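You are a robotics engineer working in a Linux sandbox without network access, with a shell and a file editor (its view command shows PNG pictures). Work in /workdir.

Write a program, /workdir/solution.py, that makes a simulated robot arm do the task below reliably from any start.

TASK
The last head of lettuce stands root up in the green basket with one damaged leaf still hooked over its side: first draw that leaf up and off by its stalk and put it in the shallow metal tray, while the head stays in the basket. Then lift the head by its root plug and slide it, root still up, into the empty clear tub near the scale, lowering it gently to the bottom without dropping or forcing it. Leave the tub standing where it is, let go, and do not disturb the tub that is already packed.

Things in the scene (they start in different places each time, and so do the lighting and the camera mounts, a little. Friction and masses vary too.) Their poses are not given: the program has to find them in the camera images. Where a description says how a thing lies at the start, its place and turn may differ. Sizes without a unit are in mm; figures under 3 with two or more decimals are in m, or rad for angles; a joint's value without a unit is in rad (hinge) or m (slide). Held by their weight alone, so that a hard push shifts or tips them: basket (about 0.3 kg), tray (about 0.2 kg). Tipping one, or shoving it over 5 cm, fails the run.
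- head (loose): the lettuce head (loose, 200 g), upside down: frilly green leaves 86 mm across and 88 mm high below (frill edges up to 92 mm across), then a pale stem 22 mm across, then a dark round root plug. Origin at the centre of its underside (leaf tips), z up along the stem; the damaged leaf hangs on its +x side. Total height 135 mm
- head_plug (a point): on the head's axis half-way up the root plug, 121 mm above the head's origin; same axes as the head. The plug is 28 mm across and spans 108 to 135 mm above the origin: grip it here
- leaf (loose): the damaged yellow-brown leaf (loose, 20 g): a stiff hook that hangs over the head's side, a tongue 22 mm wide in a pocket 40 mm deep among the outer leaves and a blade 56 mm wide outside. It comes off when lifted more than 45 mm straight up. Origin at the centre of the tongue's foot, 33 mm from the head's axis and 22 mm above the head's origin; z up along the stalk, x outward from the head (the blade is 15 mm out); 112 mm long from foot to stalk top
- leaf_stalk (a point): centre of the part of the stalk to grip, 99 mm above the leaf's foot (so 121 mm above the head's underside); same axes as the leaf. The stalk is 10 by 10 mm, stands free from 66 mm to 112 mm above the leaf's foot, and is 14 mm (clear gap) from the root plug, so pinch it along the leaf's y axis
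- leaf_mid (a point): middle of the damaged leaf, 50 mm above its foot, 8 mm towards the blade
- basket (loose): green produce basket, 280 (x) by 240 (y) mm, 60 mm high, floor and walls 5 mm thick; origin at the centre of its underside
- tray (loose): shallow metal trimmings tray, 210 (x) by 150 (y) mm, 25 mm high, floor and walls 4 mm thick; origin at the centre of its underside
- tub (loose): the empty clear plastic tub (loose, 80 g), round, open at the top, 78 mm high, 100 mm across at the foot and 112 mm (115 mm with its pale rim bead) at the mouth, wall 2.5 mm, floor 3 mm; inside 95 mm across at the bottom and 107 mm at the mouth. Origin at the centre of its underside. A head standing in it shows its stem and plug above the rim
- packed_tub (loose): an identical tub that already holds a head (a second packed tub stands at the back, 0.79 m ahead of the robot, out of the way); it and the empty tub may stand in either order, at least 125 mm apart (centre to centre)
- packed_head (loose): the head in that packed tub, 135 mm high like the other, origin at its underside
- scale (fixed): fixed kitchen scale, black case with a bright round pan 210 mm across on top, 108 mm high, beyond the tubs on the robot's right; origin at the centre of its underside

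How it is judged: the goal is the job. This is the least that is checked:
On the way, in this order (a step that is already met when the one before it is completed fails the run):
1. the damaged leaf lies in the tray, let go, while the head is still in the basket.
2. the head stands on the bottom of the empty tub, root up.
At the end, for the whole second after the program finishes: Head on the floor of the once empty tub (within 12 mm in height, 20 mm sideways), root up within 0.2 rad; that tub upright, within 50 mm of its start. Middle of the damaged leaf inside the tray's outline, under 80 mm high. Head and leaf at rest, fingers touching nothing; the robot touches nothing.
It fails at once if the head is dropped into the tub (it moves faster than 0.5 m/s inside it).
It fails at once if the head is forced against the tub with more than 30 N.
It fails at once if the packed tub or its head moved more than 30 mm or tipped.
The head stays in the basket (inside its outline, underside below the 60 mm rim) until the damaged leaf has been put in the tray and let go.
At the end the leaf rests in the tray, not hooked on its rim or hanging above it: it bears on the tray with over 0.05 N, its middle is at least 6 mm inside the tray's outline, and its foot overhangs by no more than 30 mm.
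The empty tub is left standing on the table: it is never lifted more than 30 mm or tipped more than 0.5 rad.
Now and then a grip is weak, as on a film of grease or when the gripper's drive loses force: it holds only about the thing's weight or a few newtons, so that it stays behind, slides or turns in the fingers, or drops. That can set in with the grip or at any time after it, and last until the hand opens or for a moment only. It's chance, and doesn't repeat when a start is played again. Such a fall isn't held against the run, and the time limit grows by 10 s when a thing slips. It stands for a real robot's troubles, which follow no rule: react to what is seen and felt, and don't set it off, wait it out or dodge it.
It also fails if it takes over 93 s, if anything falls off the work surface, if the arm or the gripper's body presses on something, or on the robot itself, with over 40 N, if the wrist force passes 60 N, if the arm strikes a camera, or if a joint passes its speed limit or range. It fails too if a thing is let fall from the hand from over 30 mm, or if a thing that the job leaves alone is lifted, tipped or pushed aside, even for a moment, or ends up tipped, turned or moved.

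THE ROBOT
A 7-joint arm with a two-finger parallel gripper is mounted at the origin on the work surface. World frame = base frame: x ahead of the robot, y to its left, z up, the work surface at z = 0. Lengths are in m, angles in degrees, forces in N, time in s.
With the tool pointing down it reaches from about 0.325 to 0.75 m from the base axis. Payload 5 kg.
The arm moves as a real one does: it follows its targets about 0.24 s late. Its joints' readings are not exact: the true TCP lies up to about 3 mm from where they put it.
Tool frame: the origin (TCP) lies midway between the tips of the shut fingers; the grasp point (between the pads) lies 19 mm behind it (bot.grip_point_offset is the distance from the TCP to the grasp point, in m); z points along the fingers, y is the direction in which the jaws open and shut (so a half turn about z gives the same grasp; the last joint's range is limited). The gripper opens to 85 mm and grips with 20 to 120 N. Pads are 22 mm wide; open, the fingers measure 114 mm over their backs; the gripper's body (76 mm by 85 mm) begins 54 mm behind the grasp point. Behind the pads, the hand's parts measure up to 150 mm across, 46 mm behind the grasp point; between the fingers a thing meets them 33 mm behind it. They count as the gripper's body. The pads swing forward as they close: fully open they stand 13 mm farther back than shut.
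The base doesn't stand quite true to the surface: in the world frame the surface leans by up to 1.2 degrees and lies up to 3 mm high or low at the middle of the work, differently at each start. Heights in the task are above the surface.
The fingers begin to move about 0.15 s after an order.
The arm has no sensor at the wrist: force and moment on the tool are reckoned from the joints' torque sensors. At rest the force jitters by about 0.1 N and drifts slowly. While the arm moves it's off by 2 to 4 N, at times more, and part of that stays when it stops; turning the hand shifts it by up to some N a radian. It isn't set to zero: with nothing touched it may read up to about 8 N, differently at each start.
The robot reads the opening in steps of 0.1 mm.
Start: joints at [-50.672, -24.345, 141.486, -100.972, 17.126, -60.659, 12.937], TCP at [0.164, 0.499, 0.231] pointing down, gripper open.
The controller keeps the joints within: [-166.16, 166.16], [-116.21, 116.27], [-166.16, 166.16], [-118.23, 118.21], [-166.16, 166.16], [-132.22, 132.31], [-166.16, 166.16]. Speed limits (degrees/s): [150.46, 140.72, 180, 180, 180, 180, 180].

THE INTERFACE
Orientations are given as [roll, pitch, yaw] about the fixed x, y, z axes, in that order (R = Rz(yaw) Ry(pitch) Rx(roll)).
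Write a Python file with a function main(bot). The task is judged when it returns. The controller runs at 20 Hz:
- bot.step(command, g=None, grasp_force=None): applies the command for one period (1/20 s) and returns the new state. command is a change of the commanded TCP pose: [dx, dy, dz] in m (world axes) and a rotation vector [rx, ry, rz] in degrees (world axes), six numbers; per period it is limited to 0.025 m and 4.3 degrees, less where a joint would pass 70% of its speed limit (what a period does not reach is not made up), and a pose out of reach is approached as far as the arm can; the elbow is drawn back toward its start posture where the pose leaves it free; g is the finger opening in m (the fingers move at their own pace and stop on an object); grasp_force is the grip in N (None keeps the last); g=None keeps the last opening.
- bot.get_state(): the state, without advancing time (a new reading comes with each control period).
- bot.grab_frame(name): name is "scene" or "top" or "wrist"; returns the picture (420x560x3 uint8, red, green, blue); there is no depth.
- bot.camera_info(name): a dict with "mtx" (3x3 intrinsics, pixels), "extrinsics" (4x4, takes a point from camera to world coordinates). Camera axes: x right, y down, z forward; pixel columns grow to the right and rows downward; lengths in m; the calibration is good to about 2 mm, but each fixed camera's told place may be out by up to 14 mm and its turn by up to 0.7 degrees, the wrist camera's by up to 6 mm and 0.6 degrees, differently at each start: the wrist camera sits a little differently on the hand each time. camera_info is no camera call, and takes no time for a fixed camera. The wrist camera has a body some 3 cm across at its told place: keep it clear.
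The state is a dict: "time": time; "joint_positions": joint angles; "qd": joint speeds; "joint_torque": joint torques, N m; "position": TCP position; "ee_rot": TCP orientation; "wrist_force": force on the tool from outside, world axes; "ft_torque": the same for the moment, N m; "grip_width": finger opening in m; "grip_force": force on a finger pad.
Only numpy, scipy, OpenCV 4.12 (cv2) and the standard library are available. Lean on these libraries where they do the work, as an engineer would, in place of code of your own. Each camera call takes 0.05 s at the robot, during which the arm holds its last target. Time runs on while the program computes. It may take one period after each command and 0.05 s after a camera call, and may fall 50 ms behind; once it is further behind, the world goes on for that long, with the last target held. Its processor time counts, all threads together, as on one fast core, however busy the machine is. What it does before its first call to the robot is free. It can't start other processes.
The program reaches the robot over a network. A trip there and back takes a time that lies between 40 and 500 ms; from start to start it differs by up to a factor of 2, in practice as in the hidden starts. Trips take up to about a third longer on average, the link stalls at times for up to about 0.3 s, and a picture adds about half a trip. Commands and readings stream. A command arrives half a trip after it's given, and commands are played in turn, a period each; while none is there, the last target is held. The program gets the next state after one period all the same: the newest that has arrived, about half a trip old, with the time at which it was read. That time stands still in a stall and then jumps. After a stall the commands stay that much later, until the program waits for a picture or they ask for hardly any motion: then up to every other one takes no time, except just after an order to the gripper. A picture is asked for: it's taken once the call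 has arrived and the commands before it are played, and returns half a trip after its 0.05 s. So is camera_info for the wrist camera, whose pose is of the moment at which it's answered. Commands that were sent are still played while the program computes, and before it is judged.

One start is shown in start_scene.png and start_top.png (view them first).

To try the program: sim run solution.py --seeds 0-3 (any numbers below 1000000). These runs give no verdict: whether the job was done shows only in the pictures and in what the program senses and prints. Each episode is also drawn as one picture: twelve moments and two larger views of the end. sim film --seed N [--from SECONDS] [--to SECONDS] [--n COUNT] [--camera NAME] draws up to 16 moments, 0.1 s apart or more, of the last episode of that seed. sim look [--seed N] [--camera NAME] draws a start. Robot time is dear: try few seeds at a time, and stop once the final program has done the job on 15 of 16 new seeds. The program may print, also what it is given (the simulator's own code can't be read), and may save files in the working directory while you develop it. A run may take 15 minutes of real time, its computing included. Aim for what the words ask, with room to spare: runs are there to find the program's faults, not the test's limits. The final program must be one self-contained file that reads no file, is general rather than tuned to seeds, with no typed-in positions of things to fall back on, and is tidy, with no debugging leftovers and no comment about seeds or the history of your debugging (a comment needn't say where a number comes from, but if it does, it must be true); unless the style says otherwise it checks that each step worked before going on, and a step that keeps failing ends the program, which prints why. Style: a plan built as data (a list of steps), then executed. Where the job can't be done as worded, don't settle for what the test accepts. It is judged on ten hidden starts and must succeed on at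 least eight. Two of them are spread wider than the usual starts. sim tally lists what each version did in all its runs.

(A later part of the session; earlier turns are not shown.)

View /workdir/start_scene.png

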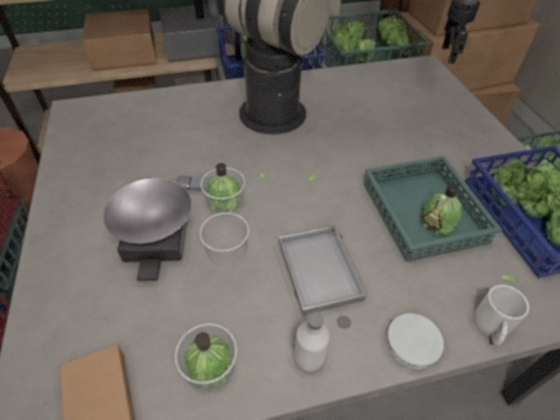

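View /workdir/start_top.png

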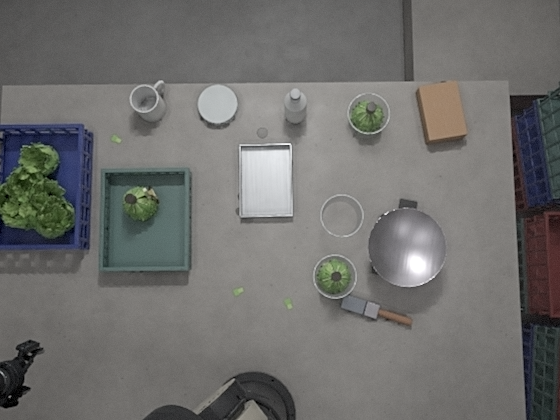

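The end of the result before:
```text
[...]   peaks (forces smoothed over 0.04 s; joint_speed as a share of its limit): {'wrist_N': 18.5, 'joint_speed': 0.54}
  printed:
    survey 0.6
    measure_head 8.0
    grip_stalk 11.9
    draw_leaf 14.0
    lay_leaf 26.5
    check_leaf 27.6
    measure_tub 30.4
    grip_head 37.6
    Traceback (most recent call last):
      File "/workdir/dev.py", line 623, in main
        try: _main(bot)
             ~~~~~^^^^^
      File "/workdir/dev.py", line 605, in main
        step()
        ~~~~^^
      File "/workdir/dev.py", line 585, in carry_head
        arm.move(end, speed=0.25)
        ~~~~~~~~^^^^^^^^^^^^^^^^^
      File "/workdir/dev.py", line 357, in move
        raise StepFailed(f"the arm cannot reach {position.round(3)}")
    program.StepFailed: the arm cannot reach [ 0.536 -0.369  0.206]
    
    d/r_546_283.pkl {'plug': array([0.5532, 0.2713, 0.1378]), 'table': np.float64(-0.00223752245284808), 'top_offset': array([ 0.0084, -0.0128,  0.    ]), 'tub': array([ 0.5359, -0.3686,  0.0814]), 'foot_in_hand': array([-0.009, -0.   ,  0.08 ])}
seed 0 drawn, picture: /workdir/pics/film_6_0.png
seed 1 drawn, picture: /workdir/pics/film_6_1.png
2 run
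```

View /workdir/pics/film_6_1.png

View /workdir/pics/film_6_0.png

```bash
cd /workdir; cat > show.py <<'E'
import pickle,sys,cv2,numpy as np
np.set_printoptions(precision=1,suppress=True,linewidth=200)
log,views,d=pickle.load(open(sys.argv[1],'rb'))
if len(sys.argv)>2:
    for t,r,s in [x for x in log if float(sys.argv[2])<=x[2]['time']<=float(sys.argv[3])][::int(sys.argv[4])]:
        print('%.2f'%s['time'],t*1e3,(s['position']-t)*1e3,s['wrist_force'],'w %.1f f %.1f'%(s['grip_width']*1e3,s['grip_force']),s['joint_positions'].round())
else:
    im=[cv2.putText(v[1][...,::-1].copy(),'%d %.1f'%(i,v[0]),(5,20),0,.7,(0,0,255),2) for i,v in enumerate(views)][1:]
    while len(im)%4: im.append(im[0]*0)
    cv2.imwrite('m.png',np.vstack([np.hstack(im[i:i+4]) for i in range(0,len(im),4)]))
E
python3 show.py d/r_649_98.pkl 10.5 15 2; python3 show.py d/r_546_283.pkl 10.5 13.5 3;  python3 show.py d/r_546_283.pkl 19 24 3; python3 show.py d/r_546_283.pkl 37 50 6; python3 show.py d/r_546_283.pkl
```

View /workdir/m.png

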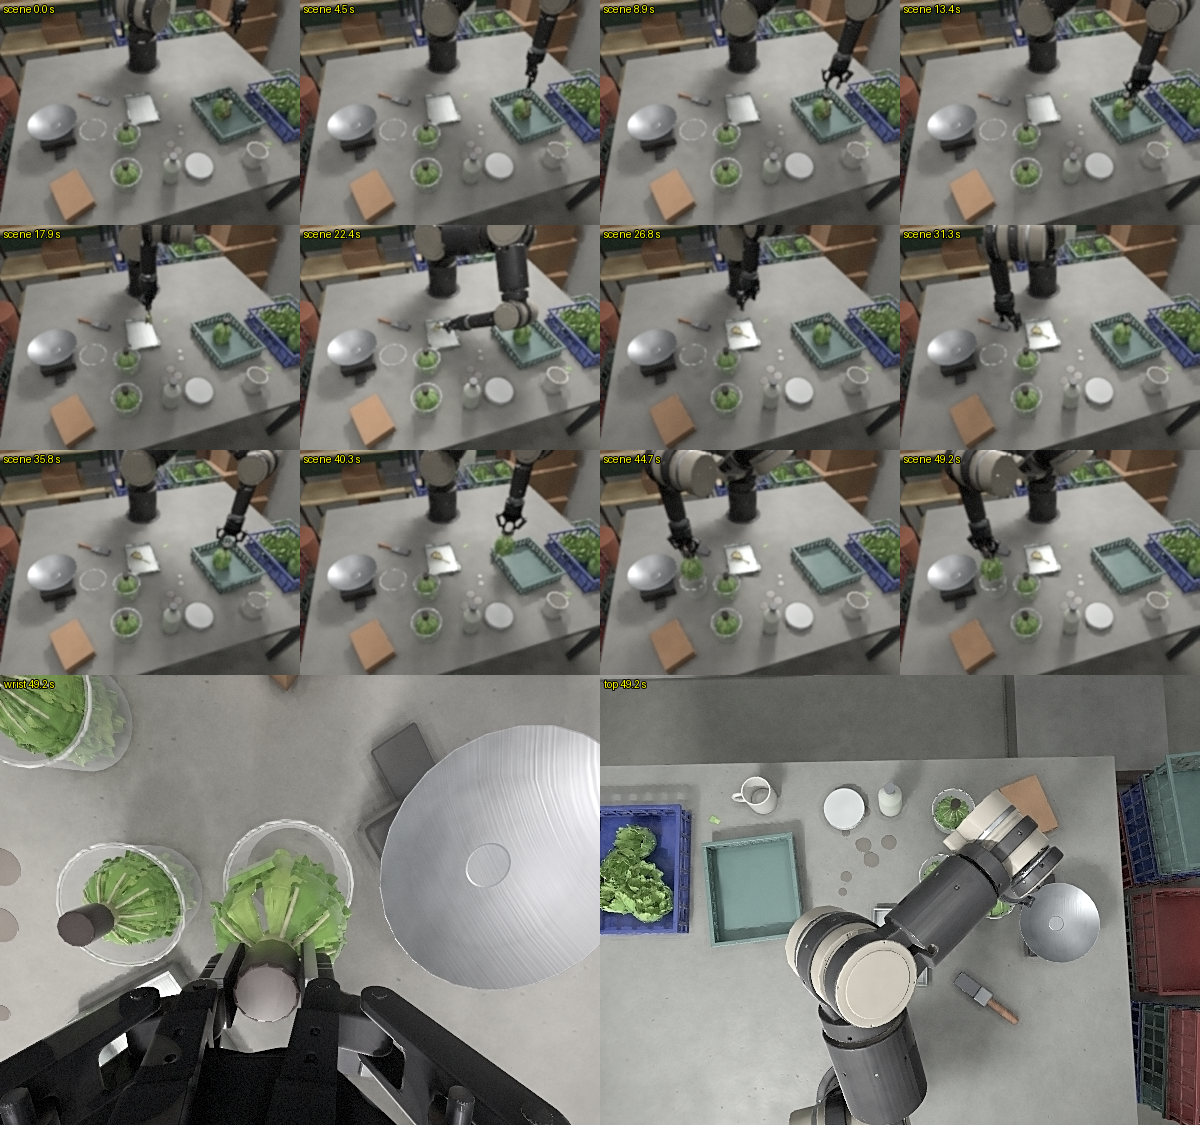

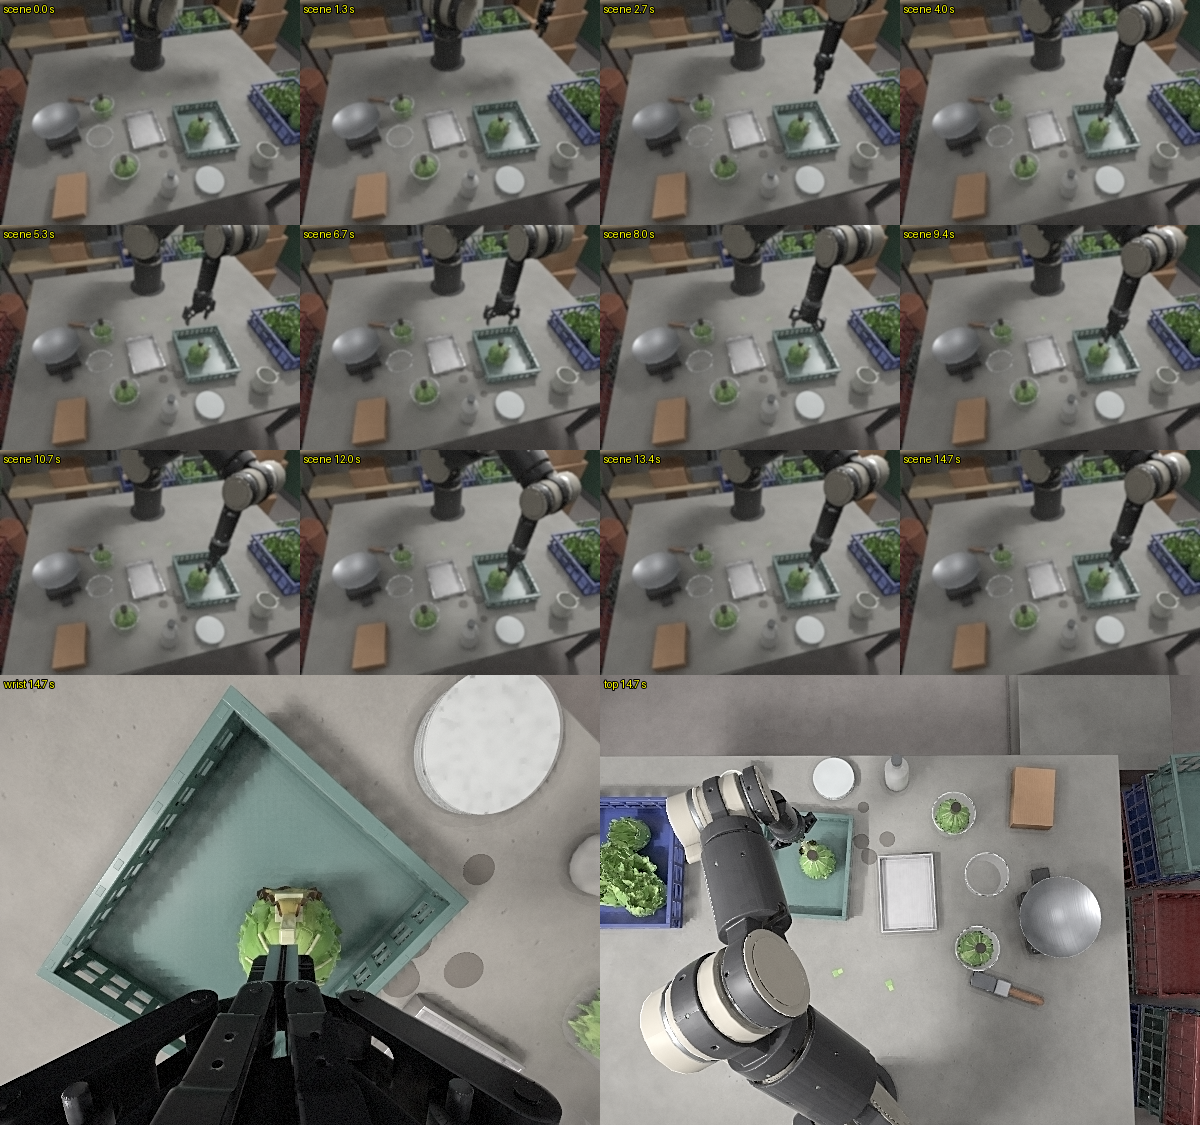

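```text
10.50 [671.3 121.6 124.5] [ 0.6  0.5 37.3] [ 4.7  1.1 -3.5] w 40.0 f 0.0 [-136.  -50.  159.  -65.   17.  -68.  -13.]
10.61 [671.3 121.6 117.2] [ 0.4  0.4 37.8] [ 5.8  0.5 -3.2] w 40.0 f 0.0 [-136.  -50.  159.  -66.   18.  -67.  -13.]
10.71 [671.3 121.6 112.4] [ 0.1  0.2 34.1] [ 4.5  0.6 -2.9] w 40.0 f 0.0 [-136.  -51.  159.  -66.   18.  -66.  -14.]
10.82 [671.3 121.6 110.7] [-0.1 -0.  25.6] [ 5.   0.4 -3.1] w 40.0 f 0.0 [-136.  -51.  159.  -67.   18.  -65.  -14.]
10.92 [671.3 121.6 110.7] [-0.1 -0.4 16.7] [ 5.3  1.1 -4.8] w 40.0 f 0.0 [-136.  -52.  159.  -67.   18.  -64.  -14.]
10.97 [671.3 121.6 110.7] [-0.1 -0.5 12.8] [ 5.9  0.8 -4.2] w 40.0 f 0.0 [-136.  -52.  159.  -67.   19.  -64.  -14.]
11.10 [671.3 121.6 110.7] [-0.2 -0.5  4.8] [ 4.6 -0.2 -4.6] w 40.0 f 0.0 [-136.  -53.  159.  -68.   19.  -63.  -14.]
11.22 [671.3 121.6 110.7] [-0.4  0.2  1.4] [ 4.3  0.6 -5.3] w 40.0 f 0.0 [-136.  -53.  159.  -68.   19.  -62.  -15.]
11.32 [671.3 121.6 110.7] [-0.1  0.5  0.9] [ 4.1  0.2 -4.8] w 40.0 f 0.0 [-136.  -53.  159.  -68.   19.  -62.  -15.]
11.40 [671.3 121.6 110.7] [0.2 0.4 1.1] [ 4.   0.6 -4.1] w 40.0 f 0.0 [-136.  -53.  159.  -68.   19.  -62.  -15.]
11.47 [671.3 121.6 110.7] [0.4 0.4 1.2] [ 4.4  0.6 -4.8] w 40.0 f 0.0 [-136.  -53.  158.  -68.   19.  -62.  -15.]
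11.61 [671.3 121.6 110.7] [0.2 0.3 0.8] [ 4.4  1.  -4.3] w 36.5 f 0.0 [-136.  -53.  158.  -68.   20.  -62.  -15.]
11.69 [671.3 121.6 110.7] [0.1 0.2 0.4] [ 4.7  0.8 -4. ] w 24.3 f 0.0 [-136.  -53.  158.  -68.   20.  -62.  -15.]
11.81 [671.3 121.6 110.7] [0.1 0.1 0.1] [ 4.8  1.1 -2.5] w 9.4 f 28.5 [-136.  -53.  158.  -68.   20.  -62.  -15.]
11.92 [671.3 121.6 110.7] [0.1 0.1 0.2] [ 5.4  0.7 -3.5] w 9.4 f 28.4 [-136.  -53.  158.  -68.   20.  -62.  -15.]
12.02 [671.3 121.6 110.7] [0.2 0.1 0.2] [ 5.6  0.5 -4.4] w 9.4 f 28.4 [-136.  -53.  158.  -68.   20.  -62.  -15.]
12.07 [671.3 121.6 111.7] [ 0.2  0.1 -0.8] [ 5.5  0.7 -4.6] w 9.8 f 7.6 [-136.  -53.  158.  -68.   20.  -62.  -15.]
12.22 [671.3 121.6 114.7] [ 0.2  0.1 -3.9] [ 5.4  0.9 -4.4] w 10.0 f 1.6 [-136.  -53.  158.  -68.   20.  -62.  -15.]
12.29 [671.3 121.6 119.5] [ 0.2  0.1 -8.6] [ 5.3  0.8 -4.3] w 10.0 f 1.6 [-136.  -53.  158.  -68.   20.  -62.  -15.]
12.41 [671.3 121.6 125.7] [  0.2   0.1 -14.8] [ 5.1  0.9 -4.7] w 10.0 f 1.6 [-136.  -53.  158.  -68.   20.  -62.  -15.]
12.52 [671.3 121.6 133. ] [ -0.4  -0.3 -21.7] [ 6.4  1.  -4.9] w 10.0 f 1.6 [-136.  -53.  157.  -68.   20.  -62.  -15.]
12.62 [671.3 121.6 140.7] [ -0.8  -0.7 -28. ] [ 5.4  0.9 -4.9] w 10.0 f 1.5 [-136.  -53.  157.  -68.   20.  -63.  -16.]
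12.70 [671.3 121.6 148.5] [ -0.7  -0.6 -32.6] [ 5.5  1.2 -5.1] w 10.0 f 1.4 [-135.  -53.  157.  -68.   20.  -63.  -16.]
12.82 [671.3 121.6 155.7] [ -0.2  -0.1 -32.9] [ 5.4  0.7 -5.1] w 10.0 f 1.3 [-135.  -53.  157.  -68.   20.  -64.  -16.]
12.91 [671.3 121.6 161.9] [ -0.    0.3 -32.6] [ 4.9  0.3 -4.8] w 10.0 f 1.6 [-135.  -52.  157.  -67.   20.  -64.  -15.]
12.99 [671.3 121.6 166.7] [  0.1   0.6 -31. ] [ 5.   0.6 -5.1] w 9.8 f 1.6 [-135.  -52.  156.  -67.   20.  -65.  -15.]
13.11 [671.3 121.6 169.7] [  0.2   0.5 -25.2] [ 4.9  0.9 -5. ] w 7.5 f 0.0 [-135.  -51.  156.  -66.   20.  -66.  -15.]
10.52 [596.2 266.8 105.8] [-0.1 -0.2 19.5] [-5.2 -1.9 -0.6] w 40.0 f 0.0 [-117.  -50.  151.  -76.   25.  -60.   37.]
10.69 [596.2 266.8 105.8] [-0.2 -0.3  6.8] [-5.5 -2.4 -1.2] w 40.0 f 0.0 [-117.  -51.  152.  -76.   25.  -59.   37.]
10.79 [596.2 266.8 105.8] [-0.2 -0.2  2.9] [-4.7 -2.7  0.1] w 40.0 f 0.0 [-117.  -51.  152.  -76.   25.  -58.   37.]
10.96 [596.2 266.8 105.8] [-0.1  0.4  1. ] [-4.6 -2.  -0.9] w 40.0 f 0.0 [-117.  -52.  152.  -76.   25.  -58.   37.]
11.11 [596.2 266.8 105.8] [-0.1  0.6  0.6] [-4.5 -1.7 -1. ] w 40.0 f 0.0 [-117.  -51.  153.  -76.   25.  -58.   37.]
11.27 [596.2 266.8 105.8] [-0.   0.5  0.4] [-4.8 -2.4 -1.2] w 40.0 f 0.0 [-117.  -51.  153.  -76.   25.  -58.   37.]
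11.43 [596.2 266.8 105.8] [0.  0.3 0.3] [-4.8 -2.4 -1. ] w 37.6 f 0.0 [-117.  -51.  153.  -76.   25.  -58.   37.]
11.57 [596.2 266.8 105.8] [-0.   0.3  0.3] [-4.3 -2.7 -1. ] w 16.8 f 0.0 [-118.  -51.  153.  -76.   25.  -58.   37.]
11.72 [596.2 266.8 105.8] [0.  0.3 0.3] [-4.7 -2.7 -0.3] w 9.4 f 28.1 [-118.  -51.  153.  -76.   25.  -58.   37.]
11.88 [596.2 266.8 105.8] [0.  0.3 0.3] [-4.6 -2.6 -0.3] w 9.4 f 28.1 [-118.  -51.  153.  -76.   25.  -58.   37.]
12.00 [596.2 266.8 108. ] [ 0.   0.3 -2. ] [-4.4 -2.9 -0.1] w 9.4 f 28.1 [-118.  -51.  153.  -76.   25.  -58.   37.]
12.16 [596.2 266.8 114.5] [ 0.   0.3 -8.5] [-4.4 -2.5  0.3] w 9.4 f 28.2 [-118.  -51.  153.  -76.   24.  -58.   37.]
12.33 [596.2 266.8 124.3] [  0.    0.3 -18.2] [-4.5 -2.7  0.4] w 9.4 f 28.2 [-118.  -51.  153.  -76.   24.  -58.   37.]
12.48 [596.2 266.8 135.8] [  0.1   0.3 -29.6] [-5.4 -2.6 -0.9] w 9.4 f 28.0 [-118.  -51.  153.  -76.   24.  -58.   37.]
12.63 [596.2 266.8 147.2] [ -0.6  -0.4 -39.1] [-5.3 -1.6 -0.6] w 9.4 f 28.0 [-118.  -51.  153.  -76.   24.  -58.   37.]
12.78 [596.2 266.8 157. ] [ -0.2  -0.6 -42.1] [-6.3 -2.1 -2.6] w 9.4 f 28.0 [-118.  -51.  153.  -76.   24.  -59.   38.]
12.91 [596.2 266.8 163.5] [  0.3  -0.5 -40.2] [-4.8 -2.9 -2.6] w 9.4 f 28.0 [-118.  -50.  153.  -76.   24.  -60.   38.]
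13.07 [596.2 266.8 165.8] [  0.2   0.4 -30. ] [-5.7 -1.8 -2.2] w 9.4 f 28.0 [-117.  -49.  153.  -75.   23.  -61.   38.]
13.23 [596.2 266.8 175.6] [  0.2   0.6 -28.3] [-5.4 -1.8 -1.6] w 9.4 f 28.0 [-117.  -48.  152.  -75.   23.  -63.   38.]
13.38 [596.2 266.8 193.1] [  0.2   0.5 -36.9] [-4.8 -2.7 -1.5] w 9.4 f 28.0 [-117.  -48.  152.  -74.   23.  -64.   39.]
13.47 [596.2 266.8 197.8] [  0.2   0.4 -37. ] [-4.7 -1.5 -1.3] w 9.4 f 28.0 [-117.  -47.  152.  -74.   23.  -64.   39.]
19.04 [ 420.5 -107.6  147.6] [ 8.5 11.9 19.2] [-0.6  6.1 -2.7] w 9.4 f 28.0 [-121.  -59.  121. -100.   34.  -73.  127.]
19.19 [ 419.5 -108.8  145.5] [ 6.5  9.5 14.9] [-1.3  7.2 -2.8] w 9.4 f 28.0 [-123.  -63.  125.  -95.   31.  -78.  132.]
19.31 [ 419.3 -109.1  143.7] [ 4.5  6.8 12. ] [-0.7  7.3 -3.3] w 9.4 f 28.0 [-124.  -67.  127.  -91.   28.  -82.  135.]
19.52 [ 419.3 -109.1  126.1] [ 1.   2.1 22.4] [-1.1  6.9 -4.2] w 9.4 f 28.0 [-126.  -72.  132.  -85.   25.  -87.  139.]
19.65 [ 419.3 -109.1  101.4] [-0.5 -0.1 43.8] [-1.8  7.3 -3.9] w 9.4 f 28.0 [-127.  -73.  134.  -83.   23.  -90.  141.]
19.78 [ 419.3 -109.1   90.1] [-1.  -0.9 53.9] [-1.8  6.  -4.8] w 9.4 f 28.0 [-128.  -74.  135.  -82.   21.  -91.  143.]
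19.96 [ 419.3 -109.1   90.1] [ 0.4  1.  52.2] [-1.9  6.8 -3.5] w 9.4 f 28.0 [-128.  -74.  137.  -81.   20.  -91.  144.]
20.07 [ 419.3 -109.1   90.1] [ 1.6  2.3 41.4] [-1.6  6.2 -3.8] w 9.4 f 28.0 [-128.  -74.  138.  -81.   20.  -91.  145.]
20.26 [ 419.3 -109.1   90.1] [-0.2  0.3 14.7] [-1.   6.5 -6. ] w 9.4 f 28.0 [-129.  -76.  141.  -80.   20.  -89.  147.]
20.37 [ 419.3 -109.1   90.1] [-1.8 -1.7  4.6] [-1.3  7.3 -5.3] w 9.4 f 28.0 [-130.  -77.  142.  -80.   20.  -88.  148.]
21.08 [ 419.3 -109.1   90.1] [ 0.1  0.3 -0.1] [-1.3  6.3 -4.5] w 9.4 f 28.0 [-131.  -75.  146.  -80.   17.  -88.  151.]
21.19 [ 419.3 -109.1   90.1] [0.4 0.4 0.2] [-0.3  6.2 -4.8] w 9.4 f 28.0 [-131.  -74.  146.  -80.   17.  -88.  151.]
21.41 [ 419.3 -109.1   85.6] [0.2 0.4 4.8] [-0.8  6.5 -4.8] w 9.4 f 28.0 [-131.  -74.  146.  -80.   17.  -88.  151.]
21.54 [ 419.3 -109.1   81.1] [0.2 0.3 9.3] [-0.6  6.7 -4.5] w 9.4 f 28.0 [-131.  -74.  146.  -80.   17.  -88.  151.]
21.72 [ 419.3 -109.1   76.6] [-0.1  0.1 13.5] [-1.2  6.4 -4.6] w 9.4 f 28.0 [-131.  -74.  146.  -80.   17.  -88.  151.]
21.86 [ 419.3 -109.1   72.1] [-0.2  0.2 16.9] [-1.6  7.4 -3.7] w 9.4 f 28.0 [-132.  -74.  147.  -80.   16.  -88.  152.]
21.98 [ 419.3 -109.1   67.6] [-0.2  0.3 18.5] [-2.1  6.3 -5.8] w 9.4 f 28.0 [-132.  -74.  147.  -80.   16.  -88.  152.]
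22.18 [ 419.3 -109.1   63.1] [-0.2  0.2 17.3] [-1.7  7.  -4.6] w 9.4 f 28.0 [-132.  -74.  148.  -79.   16.  -87.  153.]
22.27 [ 419.3 -109.1   58.6] [-0.2  0.  19.1] [-0.8  6.1 -3.5] w 9.4 f 28.0 [-132.  -75.  148.  -79.   16.  -87.  153.]
22.48 [ 419.3 -109.1   55.1] [-0.   0.3 16.6] [-1.1  6.8 -4.1] w 9.4 f 28.0 [-132.  -75.  149.  -79.   16.  -87.  153.]
22.62 [ 419.3 -109.1   55.1] [ 0.   0.3 12.4] [-2.4  7.1 -3.9] w 9.4 f 28.0 [-133.  -75.  149.  -79.   16.  -87.  154.]
22.77 [ 419.3 -109.1   56.5] [-0.1 -0.1  7. ] [0.6 7.7 3.4] w 9.4 f 28.8 [-133.  -76.  150.  -79.   15.  -86.  154.]
22.92 [ 419.3 -109.1   64.9] [-0.1 -0.  -5.6] [0.3 8.7 3. ] w 9.4 f 29.0 [-133.  -76.  150.  -78.   15.  -86.  154.]
23.62 [ 419.3 -109.1   64.9] [ 0.9  0.7 -0.1] [-1.3  7.1 -5.1] w 9.4 f 28.5 [-133.  -75.  151.  -79.   15.  -86.  155.]
23.73 [ 419.3 -109.1   64.9] [0.5 0.6 0.2] [-1.4  6.9 -5.5] w 9.4 f 28.5 [-133.  -75.  151.  -79.   15.  -86.  155.]
23.92 [ 419.3 -109.1   64.9] [-0.1  0.2 -0.1] [-0.9  6.5 -5.5] w 9.4 f 28.5 [-133.  -75.  151.  -79.   15.  -86.  155.]
37.02 [553.2 271.3 104.8] [0.1 0.4 0.6] [-9.  -2.6 17.8] w 27.3 f 24.0 [-113.  -46.  154.  -86.   23.  -53.   64.]
37.90 [553.2 271.3 117.2] [  0.1   0.4 -11.8] [-9.3 -1.9 17.7] w 27.3 f 24.0 [-113.  -46.  154.  -86.   23.  -53.   64.]
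38.21 [553.2 271.3 155.6] [ -0.2   0.3 -50. ] [-6.1 -1.9 -2.6] w 27.2 f 24.7 [-113.  -46.  154.  -86.   23.  -53.   64.]
38.48 [553.2 271.3 193.9] [ -0.2  -1.  -72.1] [-6.4 -0.2 -3.4] w 27.2 f 24.8 [-113.  -45.  154.  -85.   23.  -55.   64.]
38.81 [553.1 270.9 206.4] [  0.4   1.7 -39.2] [-6.2 -0.5 -4. ] w 27.2 f 24.8 [-112.  -42.  152.  -83.   21.  -60.   65.]
38.92 [549.3 249.8 206.4] [  4.4  22.7 -26.2] [-6.1 -1.3 -3.3] w 27.2 f 24.8 [-111.  -41.  151.  -83.   21.  -62.   66.]
39.40 [540.3 200.  206.4] [12.8 71.3 -0.9] [-6.7 -1.1 -3.7] w 27.2 f 24.8 [-111.  -39.  150.  -81.   20.  -65.   66.]
39.71 [527.2 127.7 206.4] [ 23.5 134.1  -1.2] [-7.1  0.4 -3.8] w 27.2 f 24.8 [-111.  -38.  150.  -82.   20.  -65.   66.]
40.01 [511.8  42.4 206.4] [ 32.9 182.4   0.7] [-5.8 -0.1 -4.3] w 27.2 f 24.8 [-112.  -35.  149.  -88.   19.  -63.   63.]
40.30 [496.  -44.7 206.4] [ 38.1 209.5   1.1] [-5.5 -0.5 -3.6] w 27.2 f 24.8 [-113.  -30.  148.  -95.   18.  -60.   59.]
40.61 [ 481.9 -122.5  206.4] [ 37.9 205.8   1.6] [-5.9 -0.5 -3. ] w 27.2 f 24.8 [-117.  -25.  147. -102.   16.  -57.   53.]
40.86 [ 471.4 -180.7  206.4] [ 35.6 191.9   1.8] [-5.3 -0.2 -3.8] w 27.2 f 24.8 [-122.  -22.  146. -107.   15.  -55.   47.]
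41.17 [ 465.8 -211.8  206.4] [ 25.4 134.1   1.7] [-6.2  0.5 -2.8] w 27.2 f 24.8 [-130.  -20.  145. -109.   14.  -55.   38.]
41.46 [ 468.2 -222.7  206.4] [10.2 76.6  1.6] [-7.  -0.8 -2.4] w 27.2 f 24.8 [-139.  -20.  146. -109.   14.  -55.   30.]
41.79 [ 490.5 -270.7  206.4] [-22.7  71.6   1.1] [-6.7 -1.6 -2.8] w 27.2 f 24.8 [-146.  -22.  146. -107.   15.  -55.   24.]
42.06 [ 519.7 -333.5  206.4] [-54.1 119.6   0.5] [-7.   0.  -2.9] w 27.2 f 24.8 [-149.  -23.  147. -106.   15.  -56.   21.]
42.39 [ 535.6 -367.8  206.4] [-54.7 127.1   2.4] [-7.6  0.1 -3.5] w 27.2 f 24.8 [-154.  -27.  148. -100.   17.  -58.   17.]
42.71 [ 535.9 -368.6  206.4] [-28.4  65.5   2.2] [-7.  -0.6 -3.2] w 27.2 f 24.8 [-164.  -36.  146.  -87.   23.  -63.    7.]
43.00 [ 535.9 -368.6  206.4] [-14.7  12.2  -0.2] [-6.8 -1.4 -1.7] w 27.2 f 24.8 [-166.  -55.  123.  -74.   45.  -75.  -11.]
43.30 [ 535.9 -368.6  206.4] [-6.9  8.5 -6.5] [-6.1 -0.2 -4.5] w 27.2 f 24.8 [-166.  -61.  116.  -71.   53.  -78.  -16.]
43.61 [ 535.9 -368.6  206.4] [-2.9  8.6  3.6] [-6.5 -0.7 -4.3] w 27.2 f 24.8 [-166.  -60.  116.  -71.   53.  -79.  -16.]
43.88 [ 535.9 -368.6  206.4] [-4.8  7.9 -1.8] [-5.7 -1.5 -2.5] w 27.2 f 24.8 [-166.  -61.  116.  -71.   53.  -79.  -16.]
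44.21 [ 535.9 -368.6  206.4] [-4.3  7.9 -0.2] [-6.4 -0.8 -2.7] w 27.2 f 24.8 [-166.  -61.  116.  -71.   53.  -79.  -16.]
44.50 [ 532.3 -361.9  206.2] [-0.6  1.2 -0. ] [-6.3 -1.1 -3. ] w 27.2 f 24.8 [-166.  -61.  116.  -71.   53.  -79.  -16.]
44.80 [ 535.9 -368.6  206.4] [-4.3  7.9 -0.1] [-6.4 -1.1 -2.8] w 27.2 f 24.8 [-166.  -61.  116.  -71.   53.  -79.  -16.]
45.12 [ 535.9 -368.6  206.4] [-3.6  7.1  0.2] [-6.9 -1.2 -4. ] w 27.2 f 24.8 [-166.  -61.  115.  -71.   54.  -79.  -17.]
45.41 [ 535.9 -368.6  206.4] [-3.   7.5 -0.5] [-5.3 -0.5 -3.1] w 27.2 f 24.8 [-166.  -61.  115.  -71.   53.  -78.  -16.]
45.69 [ 535.9 -368.6  206.4] [-2.8  7.3 -0.1] [-6.3 -1.1 -3.8] w 27.2 f 24.8 [-166.  -61.  116.  -71.   53.  -78.  -16.]
45.92 [ 535.9 -368.6  206.4] [-2.8  7.2 -0.2] [-6.2 -1.2 -3.7] w 27.2 f 24.8 [-166.  -61.  116.  -71.   53.  -78.  -16.]
46.25 [ 535.9 -368.6  206.4] [-2.9  7.2 -0.4] [-7.2 -1.4 -3.9] w 27.2 f 24.8 [-166.  -61.  116.  -71.   53.  -78.  -16.]
46.58 [ 535.9 -368.6  206.4] [-3.   7.1 -0.5] [-7.3 -1.8 -3.7] w 27.2 f 24.8 [-166.  -61.  116.  -71.   53.  -78.  -16.]
46.90 [ 535.9 -368.6  206.4] [-3.7  7.  -1.3] [-5.6 -0.7 -3.5] w 27.2 f 24.8 [-166.  -61.  115.  -71.   54.  -79.  -17.]
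47.18 [ 535.9 -368.6  206.4] [-3.3  7.1 -0.8] [-6.5 -1.2 -3.4] w 27.2 f 24.8 [-166.  -61.  115.  -71.   54.  -79.  -17.]
47.44 [ 535.9 -368.6  206.4] [-3.2  7.2 -0.5] [-7.  -1.2 -3.7] w 27.2 f 24.8 [-166.  -61.  115.  -71.   54.  -79.  -17.]
```

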